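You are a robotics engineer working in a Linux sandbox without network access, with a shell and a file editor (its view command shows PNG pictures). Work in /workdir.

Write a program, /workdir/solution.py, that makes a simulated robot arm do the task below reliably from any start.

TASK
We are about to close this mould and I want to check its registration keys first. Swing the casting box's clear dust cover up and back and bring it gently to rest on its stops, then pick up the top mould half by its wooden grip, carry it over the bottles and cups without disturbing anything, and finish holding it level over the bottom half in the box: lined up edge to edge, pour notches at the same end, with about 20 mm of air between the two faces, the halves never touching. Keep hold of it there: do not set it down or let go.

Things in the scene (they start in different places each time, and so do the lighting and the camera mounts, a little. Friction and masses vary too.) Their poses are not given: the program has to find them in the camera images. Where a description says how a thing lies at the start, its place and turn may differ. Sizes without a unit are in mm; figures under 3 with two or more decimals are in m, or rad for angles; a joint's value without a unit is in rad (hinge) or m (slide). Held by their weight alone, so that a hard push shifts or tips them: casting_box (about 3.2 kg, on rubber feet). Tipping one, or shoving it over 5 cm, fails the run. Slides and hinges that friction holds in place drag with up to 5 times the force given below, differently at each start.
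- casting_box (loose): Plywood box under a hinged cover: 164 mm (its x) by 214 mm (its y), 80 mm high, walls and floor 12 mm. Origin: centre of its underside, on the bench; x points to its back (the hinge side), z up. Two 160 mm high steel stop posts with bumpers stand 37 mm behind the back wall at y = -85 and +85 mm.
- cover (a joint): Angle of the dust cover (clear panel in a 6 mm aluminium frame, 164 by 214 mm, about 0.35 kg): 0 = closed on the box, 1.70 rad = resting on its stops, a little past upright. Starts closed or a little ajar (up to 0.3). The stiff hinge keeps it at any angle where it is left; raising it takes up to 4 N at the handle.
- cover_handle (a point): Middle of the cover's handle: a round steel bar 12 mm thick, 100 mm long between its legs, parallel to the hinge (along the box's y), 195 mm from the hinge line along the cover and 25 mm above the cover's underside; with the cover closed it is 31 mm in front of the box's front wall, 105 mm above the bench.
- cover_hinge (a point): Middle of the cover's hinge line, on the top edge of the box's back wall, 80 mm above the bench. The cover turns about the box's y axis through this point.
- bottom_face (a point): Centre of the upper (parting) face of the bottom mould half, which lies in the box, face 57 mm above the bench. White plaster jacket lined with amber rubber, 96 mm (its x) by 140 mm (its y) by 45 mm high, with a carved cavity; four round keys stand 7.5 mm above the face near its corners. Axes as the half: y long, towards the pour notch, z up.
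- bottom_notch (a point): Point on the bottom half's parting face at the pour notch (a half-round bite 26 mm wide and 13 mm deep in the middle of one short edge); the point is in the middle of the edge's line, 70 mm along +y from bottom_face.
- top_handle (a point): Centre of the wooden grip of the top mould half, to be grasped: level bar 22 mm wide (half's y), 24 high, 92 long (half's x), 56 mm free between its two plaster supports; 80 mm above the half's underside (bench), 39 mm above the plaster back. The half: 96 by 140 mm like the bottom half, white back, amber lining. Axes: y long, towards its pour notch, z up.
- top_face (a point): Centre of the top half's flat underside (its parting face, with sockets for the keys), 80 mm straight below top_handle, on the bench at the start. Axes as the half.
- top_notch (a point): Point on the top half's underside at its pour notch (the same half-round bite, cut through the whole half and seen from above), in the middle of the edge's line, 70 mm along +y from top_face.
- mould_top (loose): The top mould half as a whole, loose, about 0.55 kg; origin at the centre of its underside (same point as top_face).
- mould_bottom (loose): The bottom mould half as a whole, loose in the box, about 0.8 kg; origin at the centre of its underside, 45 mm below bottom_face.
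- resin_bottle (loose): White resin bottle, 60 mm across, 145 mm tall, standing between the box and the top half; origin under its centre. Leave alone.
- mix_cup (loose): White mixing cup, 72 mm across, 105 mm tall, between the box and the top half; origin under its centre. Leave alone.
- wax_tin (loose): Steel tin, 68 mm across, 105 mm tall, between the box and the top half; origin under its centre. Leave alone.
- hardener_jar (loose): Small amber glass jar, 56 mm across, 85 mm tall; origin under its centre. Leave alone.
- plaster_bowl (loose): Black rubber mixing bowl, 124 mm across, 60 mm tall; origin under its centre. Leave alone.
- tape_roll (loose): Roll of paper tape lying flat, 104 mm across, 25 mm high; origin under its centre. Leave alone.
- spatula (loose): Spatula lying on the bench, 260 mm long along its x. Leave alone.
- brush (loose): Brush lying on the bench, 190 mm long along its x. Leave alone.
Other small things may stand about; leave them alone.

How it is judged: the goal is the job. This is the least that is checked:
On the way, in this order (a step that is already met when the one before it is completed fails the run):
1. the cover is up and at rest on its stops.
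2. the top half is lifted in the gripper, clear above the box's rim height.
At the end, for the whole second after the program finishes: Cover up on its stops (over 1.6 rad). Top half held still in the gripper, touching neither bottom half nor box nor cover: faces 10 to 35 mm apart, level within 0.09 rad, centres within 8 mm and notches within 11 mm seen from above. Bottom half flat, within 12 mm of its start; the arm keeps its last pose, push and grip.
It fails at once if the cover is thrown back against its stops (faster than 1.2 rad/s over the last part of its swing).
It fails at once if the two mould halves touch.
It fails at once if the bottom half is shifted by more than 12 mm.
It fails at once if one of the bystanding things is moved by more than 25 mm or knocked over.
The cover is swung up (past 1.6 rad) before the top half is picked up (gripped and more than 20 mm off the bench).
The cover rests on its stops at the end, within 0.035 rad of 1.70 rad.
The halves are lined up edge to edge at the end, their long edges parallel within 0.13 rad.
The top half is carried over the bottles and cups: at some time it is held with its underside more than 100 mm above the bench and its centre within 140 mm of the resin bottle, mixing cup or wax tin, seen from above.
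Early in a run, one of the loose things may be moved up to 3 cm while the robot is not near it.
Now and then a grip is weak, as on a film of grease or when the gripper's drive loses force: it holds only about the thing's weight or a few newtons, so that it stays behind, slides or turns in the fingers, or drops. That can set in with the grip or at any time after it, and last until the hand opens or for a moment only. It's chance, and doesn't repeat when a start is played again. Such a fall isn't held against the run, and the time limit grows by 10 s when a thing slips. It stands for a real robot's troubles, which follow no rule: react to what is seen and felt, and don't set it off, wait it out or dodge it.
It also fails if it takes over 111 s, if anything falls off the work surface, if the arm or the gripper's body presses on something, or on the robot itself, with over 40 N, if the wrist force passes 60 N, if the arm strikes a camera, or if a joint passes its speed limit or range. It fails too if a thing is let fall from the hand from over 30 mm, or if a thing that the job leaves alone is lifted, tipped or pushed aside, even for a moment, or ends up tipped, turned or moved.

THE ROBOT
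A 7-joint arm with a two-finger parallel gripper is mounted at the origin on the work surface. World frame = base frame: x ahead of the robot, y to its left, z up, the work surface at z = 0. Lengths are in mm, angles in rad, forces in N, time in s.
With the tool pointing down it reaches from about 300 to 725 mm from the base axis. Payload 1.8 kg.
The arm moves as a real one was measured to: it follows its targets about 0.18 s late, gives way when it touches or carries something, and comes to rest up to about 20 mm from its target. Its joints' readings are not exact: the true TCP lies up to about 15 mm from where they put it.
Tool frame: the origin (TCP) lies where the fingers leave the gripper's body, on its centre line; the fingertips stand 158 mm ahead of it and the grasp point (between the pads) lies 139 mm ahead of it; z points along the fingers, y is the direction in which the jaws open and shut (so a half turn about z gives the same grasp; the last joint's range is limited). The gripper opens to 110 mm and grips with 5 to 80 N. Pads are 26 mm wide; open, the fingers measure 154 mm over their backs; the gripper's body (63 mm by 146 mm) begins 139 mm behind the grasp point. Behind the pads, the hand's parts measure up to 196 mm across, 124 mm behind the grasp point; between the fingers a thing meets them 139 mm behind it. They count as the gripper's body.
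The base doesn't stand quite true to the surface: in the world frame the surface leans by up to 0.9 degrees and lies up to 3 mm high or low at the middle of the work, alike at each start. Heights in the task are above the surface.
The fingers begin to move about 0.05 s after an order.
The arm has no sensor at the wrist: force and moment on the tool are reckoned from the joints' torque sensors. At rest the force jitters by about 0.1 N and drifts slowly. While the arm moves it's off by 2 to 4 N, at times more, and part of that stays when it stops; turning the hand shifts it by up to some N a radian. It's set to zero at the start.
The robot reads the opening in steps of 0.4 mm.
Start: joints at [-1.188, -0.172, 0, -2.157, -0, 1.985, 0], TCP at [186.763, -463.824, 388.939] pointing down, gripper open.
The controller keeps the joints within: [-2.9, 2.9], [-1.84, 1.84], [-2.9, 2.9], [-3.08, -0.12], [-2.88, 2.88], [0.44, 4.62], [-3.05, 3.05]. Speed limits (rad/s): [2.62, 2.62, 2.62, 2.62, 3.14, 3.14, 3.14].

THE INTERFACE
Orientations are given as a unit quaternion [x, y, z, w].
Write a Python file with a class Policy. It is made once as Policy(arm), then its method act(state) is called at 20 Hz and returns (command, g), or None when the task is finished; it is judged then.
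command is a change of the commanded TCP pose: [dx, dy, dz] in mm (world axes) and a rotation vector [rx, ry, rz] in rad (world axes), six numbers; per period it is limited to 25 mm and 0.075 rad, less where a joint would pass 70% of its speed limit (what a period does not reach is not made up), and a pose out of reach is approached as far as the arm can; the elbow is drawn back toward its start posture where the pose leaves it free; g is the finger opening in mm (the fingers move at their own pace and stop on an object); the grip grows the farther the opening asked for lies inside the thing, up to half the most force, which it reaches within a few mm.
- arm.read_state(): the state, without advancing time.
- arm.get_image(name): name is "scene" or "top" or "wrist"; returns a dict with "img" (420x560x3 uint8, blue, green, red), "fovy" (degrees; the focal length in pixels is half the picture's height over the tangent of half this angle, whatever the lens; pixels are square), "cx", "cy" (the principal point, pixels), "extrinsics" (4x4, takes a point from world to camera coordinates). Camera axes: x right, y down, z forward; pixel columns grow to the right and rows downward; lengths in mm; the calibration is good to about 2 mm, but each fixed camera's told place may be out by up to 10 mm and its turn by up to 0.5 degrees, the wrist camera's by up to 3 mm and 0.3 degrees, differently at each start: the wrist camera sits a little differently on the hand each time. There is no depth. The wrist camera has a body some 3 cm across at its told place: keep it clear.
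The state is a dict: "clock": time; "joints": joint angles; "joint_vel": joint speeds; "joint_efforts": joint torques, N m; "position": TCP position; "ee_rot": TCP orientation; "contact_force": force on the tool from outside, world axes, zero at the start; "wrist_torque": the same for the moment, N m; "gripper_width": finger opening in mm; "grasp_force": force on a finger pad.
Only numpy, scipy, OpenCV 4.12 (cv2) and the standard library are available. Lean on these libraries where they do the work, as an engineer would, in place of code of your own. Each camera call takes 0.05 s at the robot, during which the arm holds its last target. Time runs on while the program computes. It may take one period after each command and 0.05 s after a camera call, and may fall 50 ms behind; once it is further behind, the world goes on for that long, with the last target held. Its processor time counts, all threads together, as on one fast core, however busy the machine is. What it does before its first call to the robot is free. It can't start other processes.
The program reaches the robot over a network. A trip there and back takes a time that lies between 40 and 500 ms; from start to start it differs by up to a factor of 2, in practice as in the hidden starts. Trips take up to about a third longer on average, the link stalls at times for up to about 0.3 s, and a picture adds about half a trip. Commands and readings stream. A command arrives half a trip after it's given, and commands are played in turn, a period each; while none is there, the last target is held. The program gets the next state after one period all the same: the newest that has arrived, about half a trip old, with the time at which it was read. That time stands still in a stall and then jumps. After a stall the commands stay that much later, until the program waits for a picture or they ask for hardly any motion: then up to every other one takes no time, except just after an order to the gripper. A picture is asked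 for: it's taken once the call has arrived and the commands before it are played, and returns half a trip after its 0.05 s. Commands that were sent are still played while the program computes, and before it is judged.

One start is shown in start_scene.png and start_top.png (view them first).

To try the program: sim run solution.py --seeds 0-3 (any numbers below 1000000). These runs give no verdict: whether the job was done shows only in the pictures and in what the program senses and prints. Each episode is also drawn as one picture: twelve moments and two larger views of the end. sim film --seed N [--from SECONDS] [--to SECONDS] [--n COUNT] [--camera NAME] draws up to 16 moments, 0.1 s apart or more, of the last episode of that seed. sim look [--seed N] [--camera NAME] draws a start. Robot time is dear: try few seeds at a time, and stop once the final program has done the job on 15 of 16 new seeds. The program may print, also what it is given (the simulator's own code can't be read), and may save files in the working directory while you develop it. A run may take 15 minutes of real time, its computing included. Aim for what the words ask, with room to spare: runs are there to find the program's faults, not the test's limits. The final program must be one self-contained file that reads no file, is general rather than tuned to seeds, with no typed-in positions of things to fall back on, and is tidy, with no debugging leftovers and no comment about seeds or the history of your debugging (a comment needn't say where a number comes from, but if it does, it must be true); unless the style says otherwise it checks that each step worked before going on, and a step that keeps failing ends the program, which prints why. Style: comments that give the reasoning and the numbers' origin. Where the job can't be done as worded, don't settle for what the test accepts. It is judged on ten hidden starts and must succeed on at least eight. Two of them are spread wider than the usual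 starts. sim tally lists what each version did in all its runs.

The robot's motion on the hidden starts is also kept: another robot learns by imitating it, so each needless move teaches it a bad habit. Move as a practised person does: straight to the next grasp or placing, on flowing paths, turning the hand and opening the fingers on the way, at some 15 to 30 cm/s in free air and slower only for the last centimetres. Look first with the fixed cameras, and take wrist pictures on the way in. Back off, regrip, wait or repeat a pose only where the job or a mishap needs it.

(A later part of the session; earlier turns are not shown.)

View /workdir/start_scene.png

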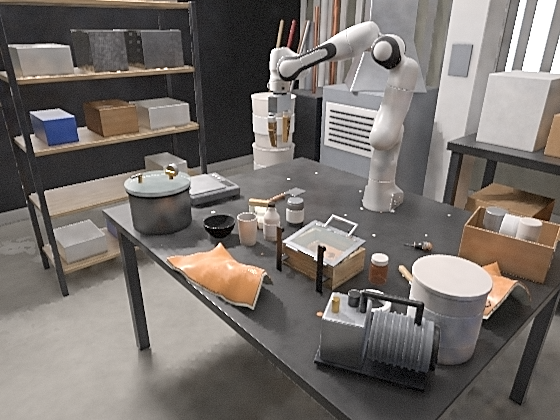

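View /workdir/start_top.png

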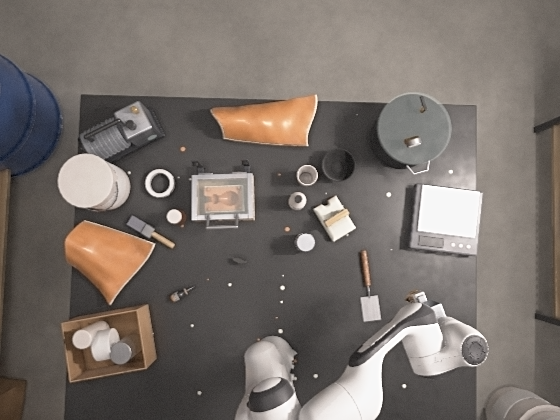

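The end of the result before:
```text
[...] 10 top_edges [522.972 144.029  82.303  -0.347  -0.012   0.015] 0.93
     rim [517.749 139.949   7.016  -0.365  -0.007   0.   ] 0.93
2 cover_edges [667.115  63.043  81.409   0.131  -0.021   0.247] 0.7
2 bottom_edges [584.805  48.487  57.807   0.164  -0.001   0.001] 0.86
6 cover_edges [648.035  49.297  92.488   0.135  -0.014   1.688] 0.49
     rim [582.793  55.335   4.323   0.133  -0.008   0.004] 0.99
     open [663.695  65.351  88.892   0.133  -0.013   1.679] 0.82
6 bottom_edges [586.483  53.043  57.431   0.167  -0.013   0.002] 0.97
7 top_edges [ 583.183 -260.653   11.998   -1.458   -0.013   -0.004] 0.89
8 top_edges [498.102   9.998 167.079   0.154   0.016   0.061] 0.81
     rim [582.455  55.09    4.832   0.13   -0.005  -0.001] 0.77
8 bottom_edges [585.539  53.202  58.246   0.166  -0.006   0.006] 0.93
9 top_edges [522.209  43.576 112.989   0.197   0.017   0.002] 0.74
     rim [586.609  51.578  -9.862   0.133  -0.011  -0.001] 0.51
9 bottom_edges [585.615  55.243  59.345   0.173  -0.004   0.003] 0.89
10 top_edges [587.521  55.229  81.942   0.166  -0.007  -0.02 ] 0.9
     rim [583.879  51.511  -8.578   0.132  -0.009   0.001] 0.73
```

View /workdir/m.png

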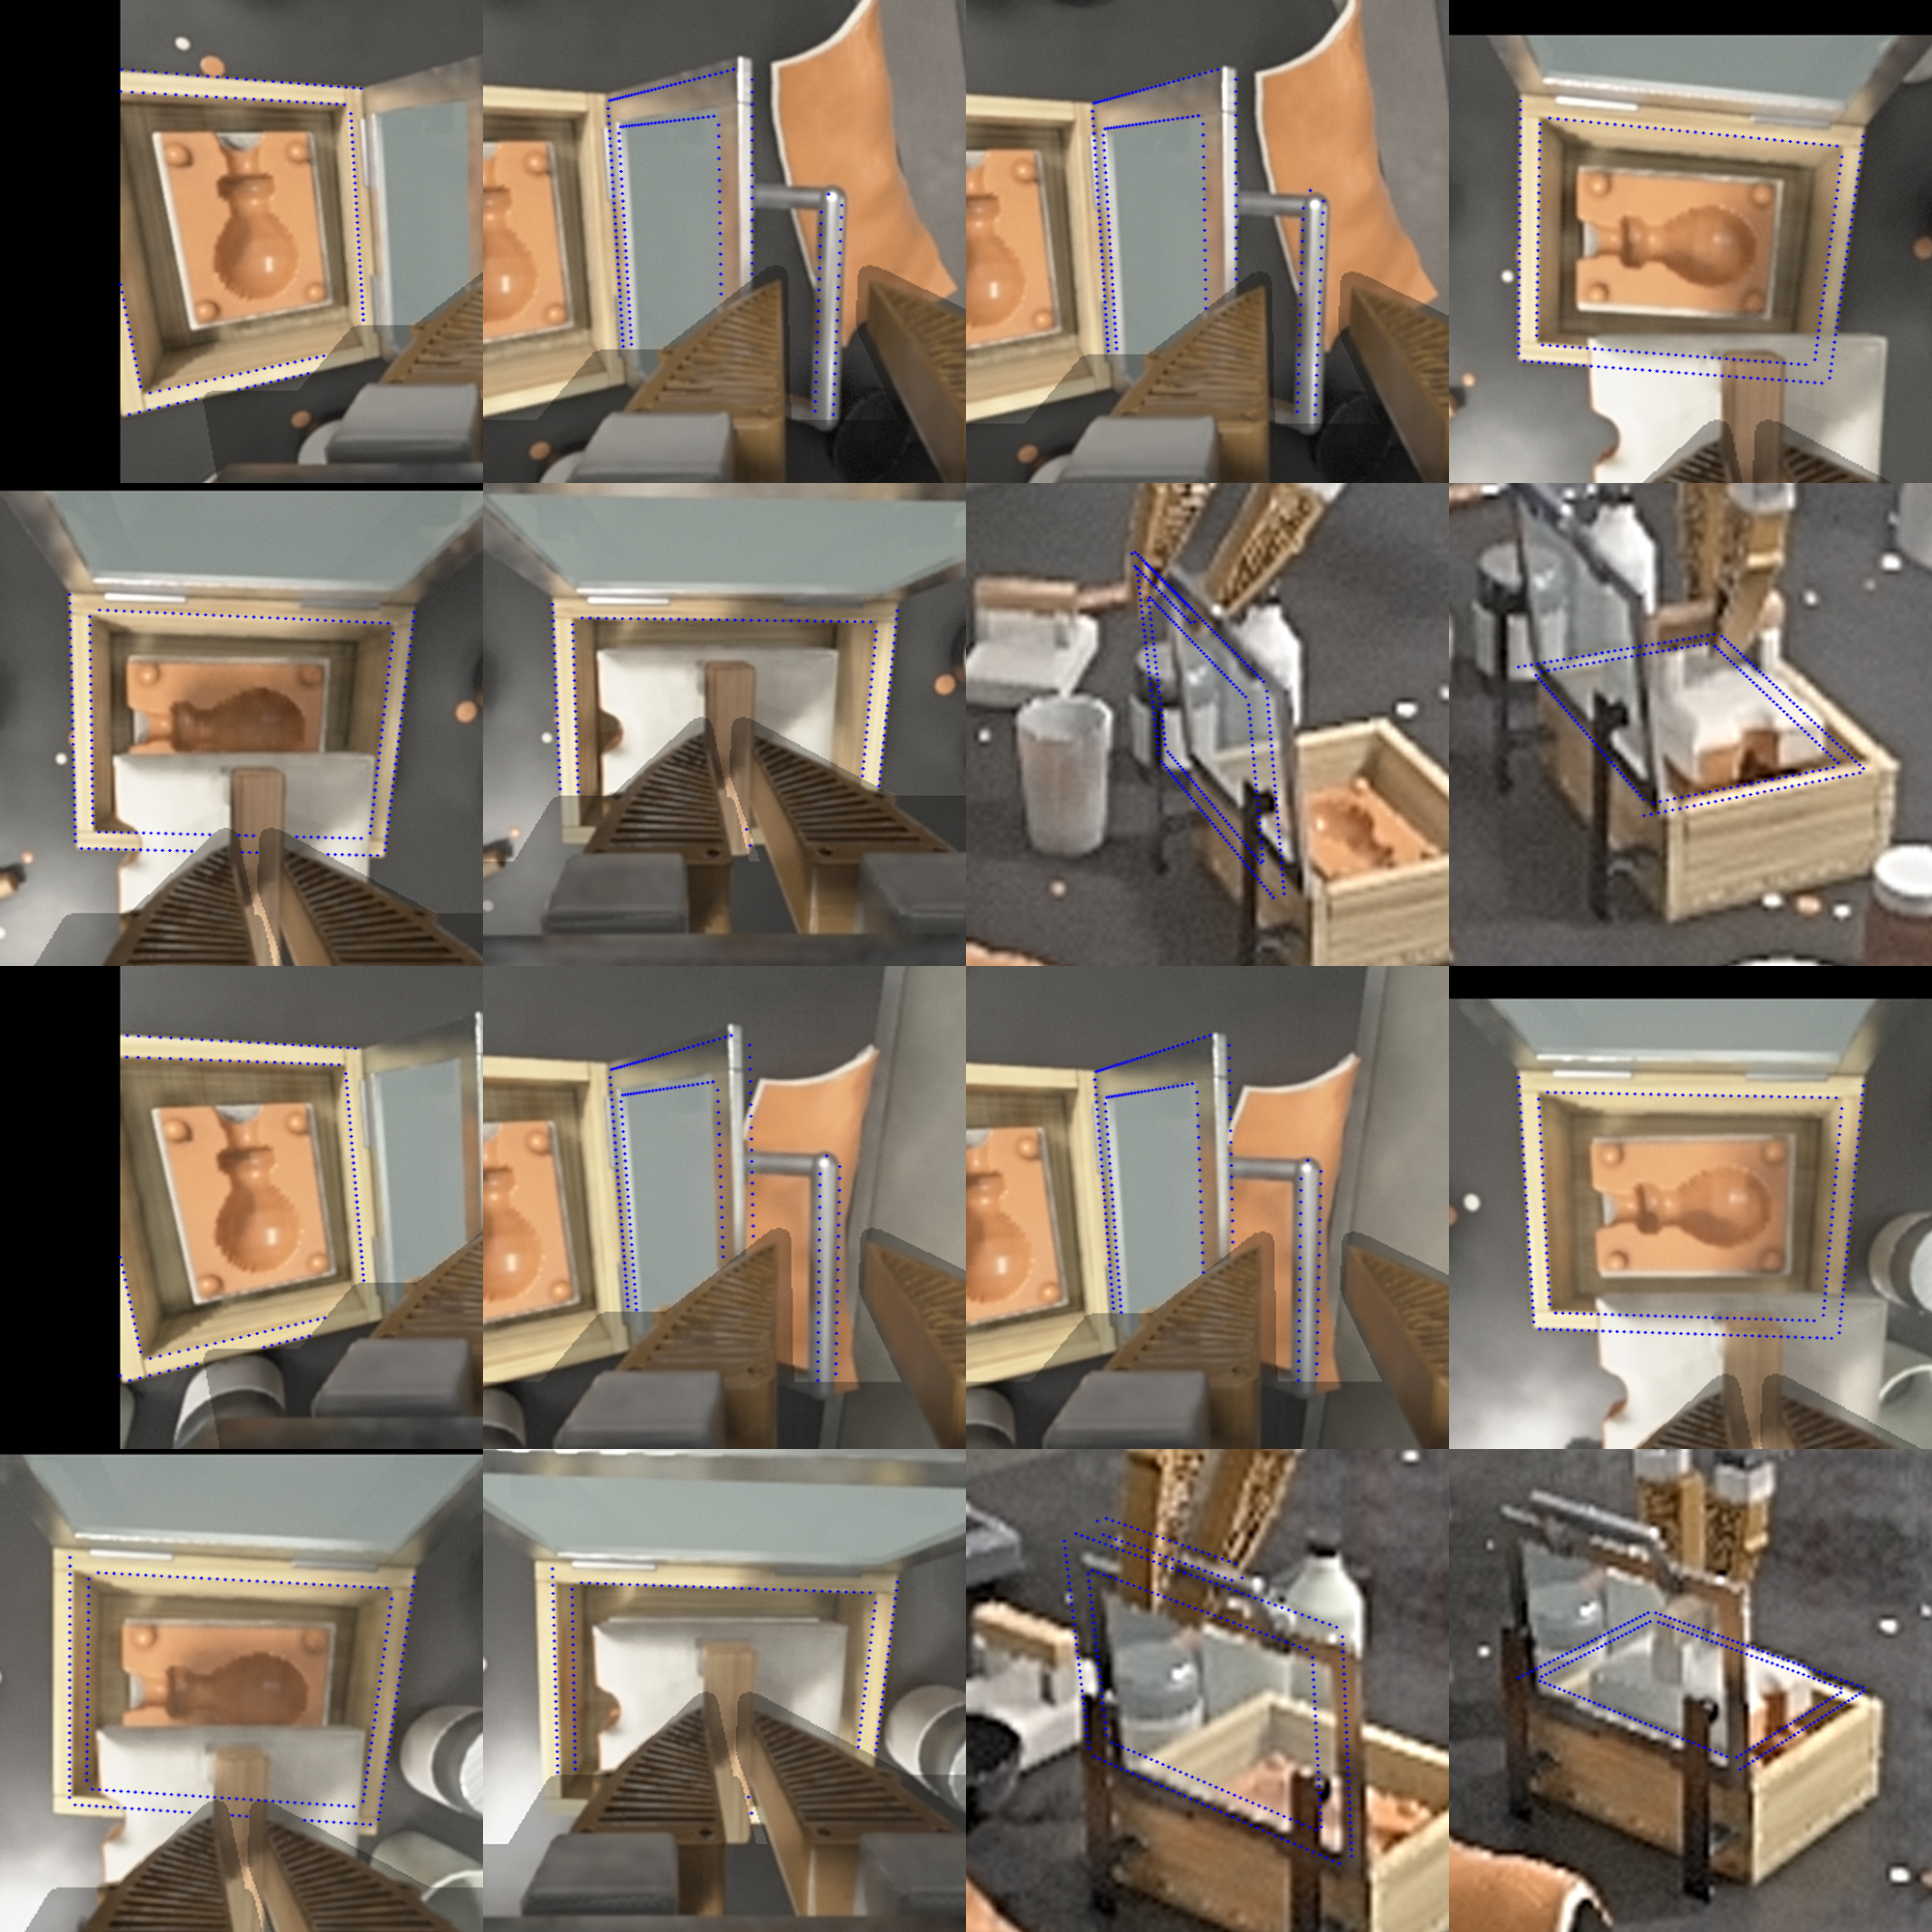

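```bash
cd /workdir; cat > t6.py <<'E'
import pickle,numpy as np
np.set_printoptions(precision=1,suppress=True,linewidth=200)
K=np.array([1,1,1,1e3,1e3,1e3])
for h in ('3fe0e1','3e8f50'):
    R=pickle.load(open(f'data/a_{h}.pkl','rb')); m=dict(R['marks']); print(R['marks'])
    for i in range(m['descend'],len(R['log']),4):
        st,tg,tr,po,g,_=R['log'][i]; print(i,'%.2f'%st['clock'],tg[:3],(po-tg)*K,tr*K,st['contact_force'],'q3 %.2f q7 %.2f'%tuple(st['joints'][[2,6]]),round(st['gripper_width'],1),round(st['grasp_force']))
E
python3 t6.py
```

```text
[('swing', 92), ('released', 178), ('descend', 230), ('lift', 277), ('look', 337), ('look', 352), ('look', 425)]
230 14.23 [ 453.  -289.3  198.7] [  4.1  28.3  17.2 -94.4 -49.1   3.7] [ -0.7  -0.9   3.8 -10.1 -10.    0.9] [ -4.3 -15.1  -0.8] q3 -0.51 q7 -2.62 55.9 0
234 14.83 [ 452.8 -307.   177.3] [ -2.   20.8  22.1 -25.5  -3.4  -1.7] [ 0.1 -0.9  4.3 -5.5 -9.5  1.4] [ -2.1 -15.5  -1.6] q3 -0.47 q7 -2.73 55.9 0
238 15.04 [ 452.6 -318.6  138.5] [ -2.3  31.5  60.6 -24.   -2.   -1.8] [ 0.7 -1.1  4.5 -0.4 -8.6  1.7] [ -2.1 -15.   -0.9] q3 -0.47 q7 -2.73 55.9 0
242 15.25 [ 452.6 -320.6  109.5] [ -8.4  24.2  80.  -16.6   2.3 -14.1] [ 1.6 -1.2  4.6  2.1 -8.5  2.9] [ -1.9 -14.6   0.1] q3 -0.45 q7 -2.77 55.9 0
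246 15.43 [ 452.6 -320.7   91.6] [ -7.7   9.3  73.7 -11.7   1.6 -14.6] [ 2.1 -1.3  4.7  2.9 -8.5  3.9] [ -1.  -15.7  -0.3] q3 -0.44 q7 -2.82 55.9 0
250 15.61 [ 452.6 -320.8   84.2] [ -5.6   1.1  46.   -8.4  11.5 -17.3] [ 2.5 -1.3  4.7  3.4 -9.   4.8] [ -0.4 -14.4  -0.4] q3 -0.41 q7 -2.85 55.9 0
254 15.84 [ 452.6 -320.8   83.5] [ -3.7   1.2  15.3  -5.2  20.2 -22.2] [  2.9  -1.3   4.7   4.1 -10.9   7. ] [ -3.6 -15.2  -1.2] q3 -0.37 q7 -2.86 55.9 0
258 16.04 [ 452.6 -320.8   83.5] [ -3.1   1.    5.6  -4.6  20.2 -22.5] [  3.5  -1.5   4.8   4.9 -14.4  10.9] [ -1.8 -14.3  -1. ] q3 -0.34 q7 -2.86 55.9 0
262 16.23 [ 452.6 -320.8   83.5] [ -2.3   0.7   4.4  -5.4  15.8 -21.2] [  4.1  -1.7   4.9   6.  -18.4  15.9] [ -2.4 -13.9  -0.3] q3 -0.32 q7 -2.86 55.9 0
266 16.40 [ 452.6 -320.8   83.5] [ -1.    0.4   4.1  -5.8  11.6 -19.2] [  4.4  -1.9   4.1   7.4 -21.5  20.6] [ -3.5 -14.5  -0.6] q3 -0.30 q7 -2.86 55.9 0
270 16.63 [ 452.6 -320.8   83.5] [  0.9  -0.1   3.6  -5.6   5.5 -14.7] [  4.5  -1.9   3.6   8.1 -22.6  22.7] [ -2.5 -13.6  -1.3] q3 -0.28 q7 -2.86 55.9 0
274 16.84 [ 452.6 -320.8   83.5] [  2.   -0.4   2.3  -5.1   0.7 -10.8] [  4.5  -1.9   3.6   8.1 -22.6  22.7] [ -2.  -14.1  -1.6] q3 -0.26 q7 -2.86 55.6 0
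278 17.03 [ 450.4 -322.7   11.1] [ 2.3  0.5 -4.7 -4.9 -3.  -9.2] [  6.8  -2.3   3.5   8.1 -22.3  23.4] [ -2.2 -15.5   0.4] q3 -0.24 q7 -2.86 20.0 40
282 17.23 [ 450.4 -322.7   47.1] [  2.4   0.7 -40.7  -5.4  -5.7 -10.2] [  6.2  -2.5   3.2   9.3 -21.2  25.7] [ -2.5 -15.6   0.9] q3 -0.22 q7 -2.86 20.0 40
286 17.41 [ 450.4 -322.7  106.1] [  2.6   0.7 -99.6  -5.5  -7.7 -10.5] [  5.7  -2.7   3.2  10.7 -19.5  28.2] [ -2.2 -16.4  -1.9] q3 -0.21 q7 -2.86 20.0 40
290 17.64 [ 450.4 -322.7  166.1] [   4.8   -0.1 -151.2    2.1  -10.2   -2.6] [  5.2  -2.7   3.2  11.  -18.4  29. ] [ -2.3 -16.5 -11.3] q3 -0.20 q7 -2.86 20.0 40
294 17.82 [ 444.6 -300.2  202.2] [  10.1  -20.1 -148.5  148.6   -9.4   -7.6] [  5.1  -2.7   3.2  10.6 -18.1  29.3] [ -2.5 -13.9  -7.9] q3 -0.19 q7 -2.86 20.0 40
298 18.03 [ 432.3 -252.4  201.6] [ 24.4 -67.8 -75.4 437.1 -16.    3. ] [  4.9  -2.8   3.1  10.  -17.7  29.4] [ -0.4 -15.   -4.5] q3 -0.17 q7 -2.86 20.0 40
302 18.24 [ 420.4 -204.3  200.2] [  35.  -109.9  -12.1  642.3  -20.2   16.6] [  4.8  -2.9   3.2  10.1 -17.   29.3] [ -4.2 -18.3  -2.6] q3 -0.16 q7 -2.77 20.0 40
306 18.38 [ 410.3 -155.4  198.4] [  43.6 -136.2    2.3  763.6  -17.1   19.2] [  4.6  -3.    3.2  10.6 -16.5  29.2] [ -3.2 -16.   -3. ] q3 -0.12 q7 -2.57 20.0 40
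310 18.65 [ 403.1 -105.3  196.3] [  36.7 -113.6   -3.5  682.9   11.7    6. ] [  4.4  -3.    3.3  10.7 -16.4  29.2] [ -6.2 -11.6  -6. ] q3 -0.01 q7 -2.10 20.0 40
314 18.84 [399.3 -53.6 193.9] [  26.9 -129.4   -2.8  740.9   24.4   22.1] [  4.2  -3.1   3.4  10.7 -16.6  29.1] [ -7.2 -15.   -6. ] q3 0.05 q7 -1.82 20.0 40
318 19.02 [399.6  -0.  191.1] [  19.  -140.7   -0.3  770.6   21.8   32. ] [  4.1  -3.2   3.5  10.7 -16.9  28.8] [ -7.  -12.5  -5.2] q3 0.12 q7 -1.51 20.0 40
322 19.23 [404.8  55.8 187.9] [   9.  -143.5    1.5  772.7   12.9   38.1] [  3.9  -3.2   3.6  10.7 -17.1  28.4] [-8.6 -9.5 -5.7] q3 0.22 q7 -1.16 20.0 40
326 19.44 [414.7 108.6 184.5] [  -3.9 -138.6    2.2  723.2    1.4   40.3] [  3.8  -3.3   3.7  10.7 -17.1  27.9] [-9.7 -8.6 -6.3] q3 0.32 q7 -0.77 20.0 40
330 19.62 [423.1 140.5 182.3] [ -12.4 -123.5    1.7  624.5   -8.5   39.3] [  3.6  -3.4   3.8  10.6 -17.   27.4] [-8.7 -5.9 -4.5] q3 0.41 q7 -0.44 20.0 40
334 19.84 [426.8 152.4 181.5] [-18.1 -77.3  -4.2 368.3 -27.4  38. ] [  3.5  -3.4   3.9  10.3 -16.7  26.9] [-10.   -2.3  -6.5] q3 0.53 q7 -0.02 20.0 40
338 20.48 [431.1 151.7 175.7] [ -9.6  -3.9  -2.7  30.8 -21.4  46.3] [  3.8  -3.5   4.4  10.2 -15.2  24.2] [-5.5 -2.2 -6.1] q3 0.60 q7 0.50 20.0 40
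342 20.62 [449.3 156.7 146.7] [-27.   -9.4  25.6  29.  -24.1  51.6] [  4.9  -3.5   6.4   7.6 -10.7  13. ] [-5.5 -1.9 -6.1] q3 0.60 q7 0.50 20.0 40
346 20.87 [463.6 160.6 123.9] [-39.8 -14.2  48.1  28.4 -29.7  49.5] [ 6.3 -2.5  7.9  1.9 -5.9  1.9] [-7.4 -2.1 -5. ] q3 0.58 q7 0.51 20.0 40
350 21.06 [468.  161.7 117. ] [-27.3 -12.2  44.2  24.2 -24.7  24.9] [ 6.8 -1.9  8.1 -1.1 -3.2 -2.3] [-8.8 -1.9 -4.6] q3 0.57 q7 0.54 20.0 40
354 21.62 [479.5 158.  117.4] [-14.8   2.6  -6.8  13.6  -6.2  33.8] [ 7.1 -1.6  8.7 -3.1 -1.9 -6.4] [-7.1 -0.6 -7. ] q3 0.51 q7 0.61 20.0 40
358 21.82 [504.4 149.6 118.7] [-39.7  11.8  -8.   15.1  -2.   35.4] [  7.9  -1.4   9.8  -6.4  -0.  -14. ] [-6.3  0.7 -7.1] q3 0.51 q7 0.61 20.0 40
362 22.02 [519.4 144.6 107.7] [-47.8  10.5   6.4  14.3  -6.2  22.6] [  8.4  -0.9  10.7  -9.3   2.3 -19.7] [-8.8 -0.3 -6.3] q3 0.48 q7 0.62 20.0 40
366 22.15 [521.4 143.9  93.1] [-36.7   4.6  25.7  11.9  -8.3   8. ] [  8.5  -0.3  10.7 -10.5   3.7 -20.7] [-7.4 -0.7 -5.8] q3 0.46 q7 0.63 20.0 40
370 22.42 [521.6 143.8  84. ] [-8.4 -4.6 30.7  4.4 -4.3 -4.1] [  8.5   0.2  10.7 -10.8   4.1 -20.4] [-5.8 -0.3 -5.7] q3 0.42 q7 0.64 20.0 40
374 22.62 [521.6 143.8  80.3] [-5.4 -3.  23.5  3.8 -3.5  7.2] [  9.    0.9  10.8 -11.3   4.6 -20.7] [-7.3 -1.7 -6.3] q3 0.41 q7 0.64 20.0 40
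378 22.81 [521.6 143.8  80.3] [-2.5 -0.2 16.4  3.8 -2.5  5.8] [  9.5   1.2  10.9 -12.    5.2 -21.9] [-6.3  0.6 -5.5] q3 0.39 q7 0.65 20.0 40
382 23.01 [521.6 143.8  80.3] [-0.2  1.4  8.   3.5 -1.2  7.5] [  9.7   1.   11.  -12.8   5.5 -23.3] [-7.4 -2.2 -4.1] q3 0.36 q7 0.66 20.0 40
386 23.19 [521.6 143.8  80.3] [ 0.3  1.9  2.6  2.9 -1.3  9.9] [  9.6   0.5  10.8 -13.5   5.8 -25.5] [-8.1 -1.2 -6.5] q3 0.34 q7 0.66 20.0 40
390 23.41 [521.6 143.8  80.3] [ 0.8  2.3  1.7  2.3 -1.2  9. ] [  9.5   0.   10.4 -14.1   6.1 -27.8] [-7.9 -1.  -5.7] q3 0.31 q7 0.67 20.0 40
394 23.62 [521.6 143.8  80.3] [ 1.4  2.3  1.8  1.6 -1.1  7.5] [  9.2  -0.5  10.  -14.6   6.4 -29.8] [-7.8 -1.5 -6. ] q3 0.29 q7 0.67 20.0 40
398 23.80 [521.6 143.8  80.3] [ 2.1  2.1  1.8  0.8 -1.2  5.7] [  8.8  -1.1   9.5 -14.8   6.7 -31.3] [-8.  -1.7 -5.8] q3 0.27 q7 0.67 20.0 40
402 24.01 [521.6 143.8  80.3] [ 2.6  1.7  1.2  0.1 -1.1  3.6] [  8.2  -1.5   9.2 -14.9   7.  -32.3] [-7.8 -1.5 -6.6] q3 0.26 q7 0.67 20.0 40
406 24.06 [521.6 143.8  80.3] [ 2.6  1.6  0.9 -0.1 -1.2  3.2] [  7.9  -1.7   9.1 -14.9   7.1 -32.7] [-7.3 -1.6 -7.2] q3 0.25 q7 0.67 20.0 40
410 24.42 [521.6 143.8  80.3] [ 2.5  0.8 -0.9 -0.7 -1.6  1.2] [  7.4  -1.9   9.1 -14.8   7.4 -33. ] [-6.4 -2.5 -5.6] q3 0.22 q7 0.67 20.0 40
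414 24.60 [521.6 143.8  80.3] [ 2.3  0.5 -1.8 -0.9 -1.8  0.7] [  7.   -2.    9.4 -14.6   7.7 -33.2] [-6.9 -1.1 -5.5] q3 0.21 q7 0.67 20.0 40
418 24.80 [521.6 143.8  80.3] [ 2.1  0.2 -2.4 -0.9 -2.1  0.6] [  6.5  -2.1   9.9 -14.4   8.2 -33.3] [-7.8 -0.5 -5.3] q3 0.19 q7 0.67 20.0 40
422 25.02 [521.6 143.8  80.3] [ 2.1  0.1 -2.6 -0.9 -2.3  0.3] [  6.   -2.1  10.5 -14.2   8.7 -33.4] [-7.6 -1.  -5.5] q3 0.18 q7 0.67 20.0 40
[('swing', 96), ('released', 180), ('descend', 248), ('lift', 317), ('look', 366), ('look', 381), ('look', 454)]
248 15.23 [ 550.2 -221.4  199.1] [  9.4   4.7  14.1 198.1 -67.4  -1.9] [ -1.   -1.9   4.7 -10.8  -5.4  12.9] [ 0.6  1.1 -2.5] q3 -0.21 q7 0.89 55.9 0
252 15.89 [ 565.7 -239.1  184. ] [-17.1  10.9  18.3  15.3 -36.6  -2.8] [ -0.9   0.1   4.3 -12.7   3.1  13.6] [-2.1  0.3 -1.6] q3 -0.21 q7 1.04 55.9 0
256 16.08 [ 580.6 -256.2  147.9] [-32.   28.2  54.3  18.4 -36.2  -2.5] [ -0.5   1.7   3.6 -15.2  11.7  14.3] [-2.4  0.1 -1. ] q3 -0.21 q7 1.04 55.9 0
260 16.32 [ 583.8 -259.8  116.7] [-30.7  27.1  82.8   8.  -20.5  -2.9] [ -0.1   2.5   2.8 -16.4  16.5  14.8] [-1.2  2.   0.9] q3 -0.20 q7 1.04 55.9 0
264 16.52 [ 584.2 -260.2   96.4] [-20.7  13.1  78.8 -15.8  -4.5  -5.3] [  0.1   2.8   2.8 -15.7  17.1  15.1] [-1.5  1.1  2.3] q3 -0.19 q7 1.04 55.9 0
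268 16.70 [ 584.2 -260.2   86.8] [-12.4   3.3  49.3 -24.1  -4.7  -5.5] [  0.7   2.8   2.9 -14.4  17.3  15.4] [-1.5 -1.1  0. ] q3 -0.17 q7 1.03 55.9 0
272 16.93 [ 584.2 -260.2   85.2] [ -7.4   1.6  16.6 -24.  -10.7  -4.2] [  1.4   2.7   2.9 -12.2  18.1  15.8] [-0.9  0.3 -0.9] q3 -0.15 q7 1.03 55.9 0
276 17.10 [ 584.2 -260.2   85.2] [ -5.4   1.9   5.7 -22.5 -10.7  -3. ] [ 2.3  2.4  2.8 -8.6 19.8 16.3] [-1.   0.5 -0.1] q3 -0.14 q7 1.03 55.9 0
280 17.31 [ 584.2 -260.2   85.2] [ -4.4   2.2   2.7 -22.7  -8.1  -0.3] [ 3.4  2.   2.9 -3.6 21.8 16.6] [-1.1  1.1  0.6] q3 -0.13 q7 1.03 55.9 0
284 17.52 [ 584.2 -260.2   85.2] [ -3.6   2.6   2.6 -21.3  -4.7   2.5] [ 4.3  1.4  2.6  1.6 23.2 16.2] [-0.8  0.7  0.4] q3 -0.12 q7 1.02 55.9 0
288 17.73 [ 584.2 -260.2   85.2] [ -2.8   2.9   2.5 -17.6  -1.4   5.1] [ 4.9  0.9  2.1  5.  23.6 15.4] [-1.   1.6  0.1] q3 -0.11 q7 1.02 55.9 0
292 17.93 [ 584.2 -260.2   85.2] [ -2.2   3.1   2.5 -13.5   1.5   7.1] [ 5.5  0.1  1.5  8.7 23.6 14. ] [-1.1  1.8  0.6] q3 -0.10 q7 1.02 55.9 0
296 18.07 [ 584.2 -260.2   85.2] [ -1.8   3.3   2.4 -11.6   3.2   8.5] [ 5.9 -0.6  0.9 11.6 22.9 12. ] [-1.6  1.7  0.3] q3 -0.09 q7 1.01 55.9 0
300 18.32 [ 584.2 -260.2   85.2] [-1.1  3.7  2.4 -7.9  6.2 10.7] [ 6.2 -1.5  0.3 13.8 21.7  9.6] [-1.4 -0.1  0.9] q3 -0.09 q7 1.01 55.9 0
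304 18.52 [ 584.2 -260.2   85.2] [-0.6  3.9  1.9 -6.   8.  12.2] [ 6.4 -2.4 -0.2 15.4 19.9  6.8] [-1.9  0.2  1. ] q3 -0.08 q7 1.01 55.9 0
308 18.72 [ 584.2 -260.2   85.2] [-0.4  3.8  1.1 -4.   8.1 11.9] [ 6.5 -3.3 -0.5 16.6 18.   3.9] [-1.  -0.4  0.5] q3 -0.08 q7 1.01 55.9 0
312 18.93 [ 584.2 -260.2   85.2] [-0.6  3.1  0.3 -0.6  6.8  9.6] [ 6.5 -3.3 -0.5 16.6 18.   3.9] [-0.8 -0.9  0.9] q3 -0.07 q7 1.01 55.9 0
316 19.12 [ 584.2 -260.2   85.2] [-0.9  2.3 -0.2  2.8  5.1  7.1] [ 6.5 -3.3 -0.5 16.6 18.   3.9] [-0.6 -1.4  0.4] q3 -0.07 q7 1.01 38.9 0
320 19.31 [ 584.1 -263.2   28.5] [ -0.6   2.3 -20.4   5.4   4.1   5.7] [ 8.  -3.3 -0.4 15.7 17.2  2.9] [-0.9 -0.6  2.4] q3 -0.06 q7 1.01 20.0 40
324 19.52 [ 584.1 -263.2   79.5] [ -0.6   2.3 -71.4   6.5   4.1   5.9] [ 8.2 -3.8 -0.3 14.3 16.2  1.5] [-0.9 -0.8  2.5] q3 -0.06 q7 1.01 20.0 40
328 19.71 [ 584.1 -263.2  139.5] [   0.1    1.8 -130.8    8.4    4.9    4.3] [ 8.2 -4.3 -0.3 12.9 15.4  0.5] [-1.5 -1.2 -4.3] q3 -0.06 q7 1.01 20.0 40
332 19.93 [ 584.1 -263.2  199.5] [   6.4   -1.7 -171.1   12.2    4.8    1.7] [ 8.1 -4.3 -0.3 12.2 15.   0.3] [-0.5 -0.2 -8.4] q3 -0.06 q7 1.01 20.0 40
336 20.12 [ 571.8 -239.2  202.9] [  22.8  -27.5 -119.2 -253.9   -0.9    0.3] [ 7.8 -4.2 -0.3 11.8 14.9  0.2] [ 0.4  1.4 -6.1] q3 -0.05 q7 1.01 20.0 40
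340 20.32 [ 558.9 -212.3  198.6] [  35.6  -54.   -44.1 -530.2    0.3   -3.6] [ 7.6 -4.1 -0.4 11.4 14.7  0.2] [-0.3  0.4 -5.4] q3 -0.05 q7 1.01 20.0 40
344 20.52 [ 545.1 -176.6  193.7] [  48.7  -81.2    3.7 -677.4   11.1  -13.7] [ 7.1 -4.  -0.2 10.1 14.1  0.3] [ 0.9 -0.2 -0.9] q3 -0.03 q7 0.89 20.0 40
348 20.72 [ 530.  -128.   188.5] [  53.3 -105.8    5.4 -708.3   -0.3   -0.9] [ 6.8 -3.9 -0.1  9.6 13.7  0.4] [ 1.3  0.7 -3.9] q3 -0.00 q7 0.67 20.0 40
352 20.93 [515.1 -70.2 183.6] [  49.8 -130.7   -2.  -670.5   -8.1   24.8] [ 6.5 -3.8  0.2  9.  13.7  0. ] [ 1.8  2.6 -5. ] q3 0.03 q7 0.41 20.0 40
356 21.12 [504.2 -21.4 180. ] [  45.9 -140.2   -2.6 -560.9   -2.5   30.8] [ 6.3 -3.7  0.4  9.1 13.7 -0.5] [ 2.5  1.7 -6.2] q3 0.07 q7 0.19 20.0 40
360 21.32 [498.5   5.7 178.2] [  36.7 -113.2   -3.3 -385.7    5.1   34.1] [ 6.2 -3.7  0.6  8.9 13.6 -1. ] [ 2.3  3.8 -4. ] q3 0.11 q7 0.02 20.0 40
364 21.51 [496.8  14.1 177.7] [  23.1  -62.3   -6.  -202.5   12.    35.8] [ 6.  -3.8  0.8  8.6 13.4 -1.6] [ 2.9  7.4 -6.6] q3 0.14 q7 -0.10 20.0 40
368 22.09 [498.9  20.9 163.5] [-2.5 -9.  -0.7 -3.  12.8 37.5] [ 5.6 -3.6  2.   8.5 12.  -5.7] [ 1.8  6.6 -6.1] q3 0.17 q7 -0.19 20.0 40
372 22.35 [515.3  34.4 133.4] [-18.7 -22.8  29.2   3.9  16.6  48.6] [  5.   -2.9   4.6   7.7   9.3 -13.6] [ 1.7  6.4 -5.9] q3 0.17 q7 -0.19 20.0 40
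376 22.54 [524.8  42.3 116. ] [-24.2 -29.2  43.3   9.5  16.3  43.7] [  4.7  -1.4   5.8   7.8   6.8 -20.3] [ 1.9  6.8 -4. ] q3 0.17 q7 -0.19 20.0 40
380 22.75 [527.   44.1 112. ] [-16.7 -21.2  30.9  24.8  12.4  19.1] [  4.5  -0.7   6.2   6.7   5.9 -21.7] [ 3.1  6.9 -4.5] q3 0.17 q7 -0.19 20.0 40
384 23.38 [545.5  48.1 115.5] [-22.   -2.4  -9.6  24.6  20.    5.7] [  5.1  -0.9   7.4   2.2   2.5 -22.9] [ 2.2  7.4 -4.7] q3 0.17 q7 -0.15 20.0 40
388 23.53 [570.1  53.1 115.7] [-46.5  -7.7  -9.8  23.7  21.5   5.4] [  5.9  -1.2   8.9  -3.6  -2.  -24.2] [ 2.3  8.  -4.6] q3 0.17 q7 -0.15 20.0 40
392 23.78 [582.7  55.6 102.8] [-55.   -8.9   5.2  19.3  20.8  -0.2] [  6.3  -1.4  10.1  -8.1  -5.6 -25. ] [ 1.3  7.1 -5.8] q3 0.16 q7 -0.14 20.0 40
396 23.98 [584.   55.9  89.2] [-31.6  -3.8  26.1  13.8  11.8 -21. ] [  6.3  -1.7  10.4  -9.9  -7.1 -23.9] [ 0.9  9.1 -4.2] q3 0.16 q7 -0.12 20.0 40
400 24.13 [584.1  55.9  81.1] [-13.1   0.5  32.6  10.2   9.1 -26.5] [  6.3  -2.1  10.5 -11.2  -8.1 -20.9] [ 1.4  7.7 -3.9] q3 0.16 q7 -0.10 20.0 40
404 24.36 [584.1  55.9  78.4] [-6.5  1.9 16.5  6.8 10.8 -8.2] [  7.   -2.4  10.7 -12.4  -9.6 -18.7] [ 0.9  7.8 -6. ] q3 0.14 q7 -0.09 20.0 40
408 24.57 [584.1  55.9  78.4] [-6.   1.1  2.7  5.  11.1  1.5] [  8.1  -2.7  10.8 -13.4 -11.6 -18.5] [ 2.8  7.7 -5.6] q3 0.13 q7 -0.08 20.0 40
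412 24.77 [584.1  55.9  78.4] [-5.8  0.8 -1.5  3.6  9.7  4.2] [  9.4  -2.9  10.9 -14.3 -13.9 -19.3] [ 2.4  7.9 -4.8] q3 0.12 q7 -0.08 20.0 40
416 24.98 [584.1  55.9  78.4] [-5.6  0.5 -1.5  2.5  7.3  4.3] [ 10.8  -3.   11.3 -15.1 -15.9 -20.4] [ 2.5  7.6 -4.7] q3 0.12 q7 -0.08 20.0 40
420 25.18 [584.1  55.9  78.4] [-4.8  0.2 -1.   1.5  4.8  3.2] [ 12.   -3.1  11.6 -15.5 -17.3 -21.2] [ 2.8  8.  -4.2] q3 0.11 q7 -0.08 20.0 40
424 25.38 [584.1  55.9  78.4] [-3.6  0.  -0.3  0.7  2.5  1.8] [ 13.   -3.1  11.7 -15.8 -18.1 -21.8] [ 2.4  8.5 -5.1] q3 0.10 q7 -0.07 20.0 40
428 25.57 [584.1  55.9  78.4] [-2.4 -0.1  0.   0.2  0.9  0.6] [ 13.7  -3.1  11.8 -15.9 -18.5 -22.1] [ 2.4  8.2 -5.2] q3 0.10 q7 -0.07 20.0 40
432 25.77 [584.1  55.9  78.4] [-1.2 -0.1  0.1 -0.1 -0.2 -0.2] [ 14.1  -3.1  11.7 -15.9 -18.6 -22.1] [ 3.1  8.3 -5. ] q3 0.09 q7 -0.07 20.0 40
436 25.93 [584.1  55.9  78.4] [-0.4 -0.1  0.1 -0.2 -0.7 -0.6] [ 14.3  -3.1  11.7 -15.8 -18.4 -22. ] [ 2.6  8.7 -5.4] q3 0.08 q7 -0.07 20.0 40
440 26.17 [584.1  55.9  78.4] [ 0.5 -0.3  0.  -0.3 -1.6 -1. ] [ 14.2  -3.   11.7 -15.7 -18.2 -21.8] [ 2.3  7.9 -5.6] q3 0.08 q7 -0.07 20.0 40
444 26.37 [584.1  55.9  78.4] [ 0.9 -0.5 -0.  -0.4 -2.2 -1.1] [ 14.   -2.9  11.7 -15.7 -17.7 -21.5] [ 2.8  8.  -5.8] q3 0.07 q7 -0.07 20.0 40
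448 26.57 [584.1  55.9  78.4] [ 1.1 -0.7 -0.1 -0.4 -2.9 -1.1] [ 13.8  -2.8  11.7 -15.6 -17.  -21.3] [ 2.7  7.5 -6. ] q3 0.07 q7 -0.07 20.0 40
452 26.75 [584.1  55.9  78.4] [ 1.1 -0.9 -0.1 -0.5 -3.4 -1. ] [ 13.5  -2.6  11.7 -15.5 -16.3 -21. ] [ 2.6  7.3 -5.9] q3 0.07 q7 -0.07 20.0 40
```

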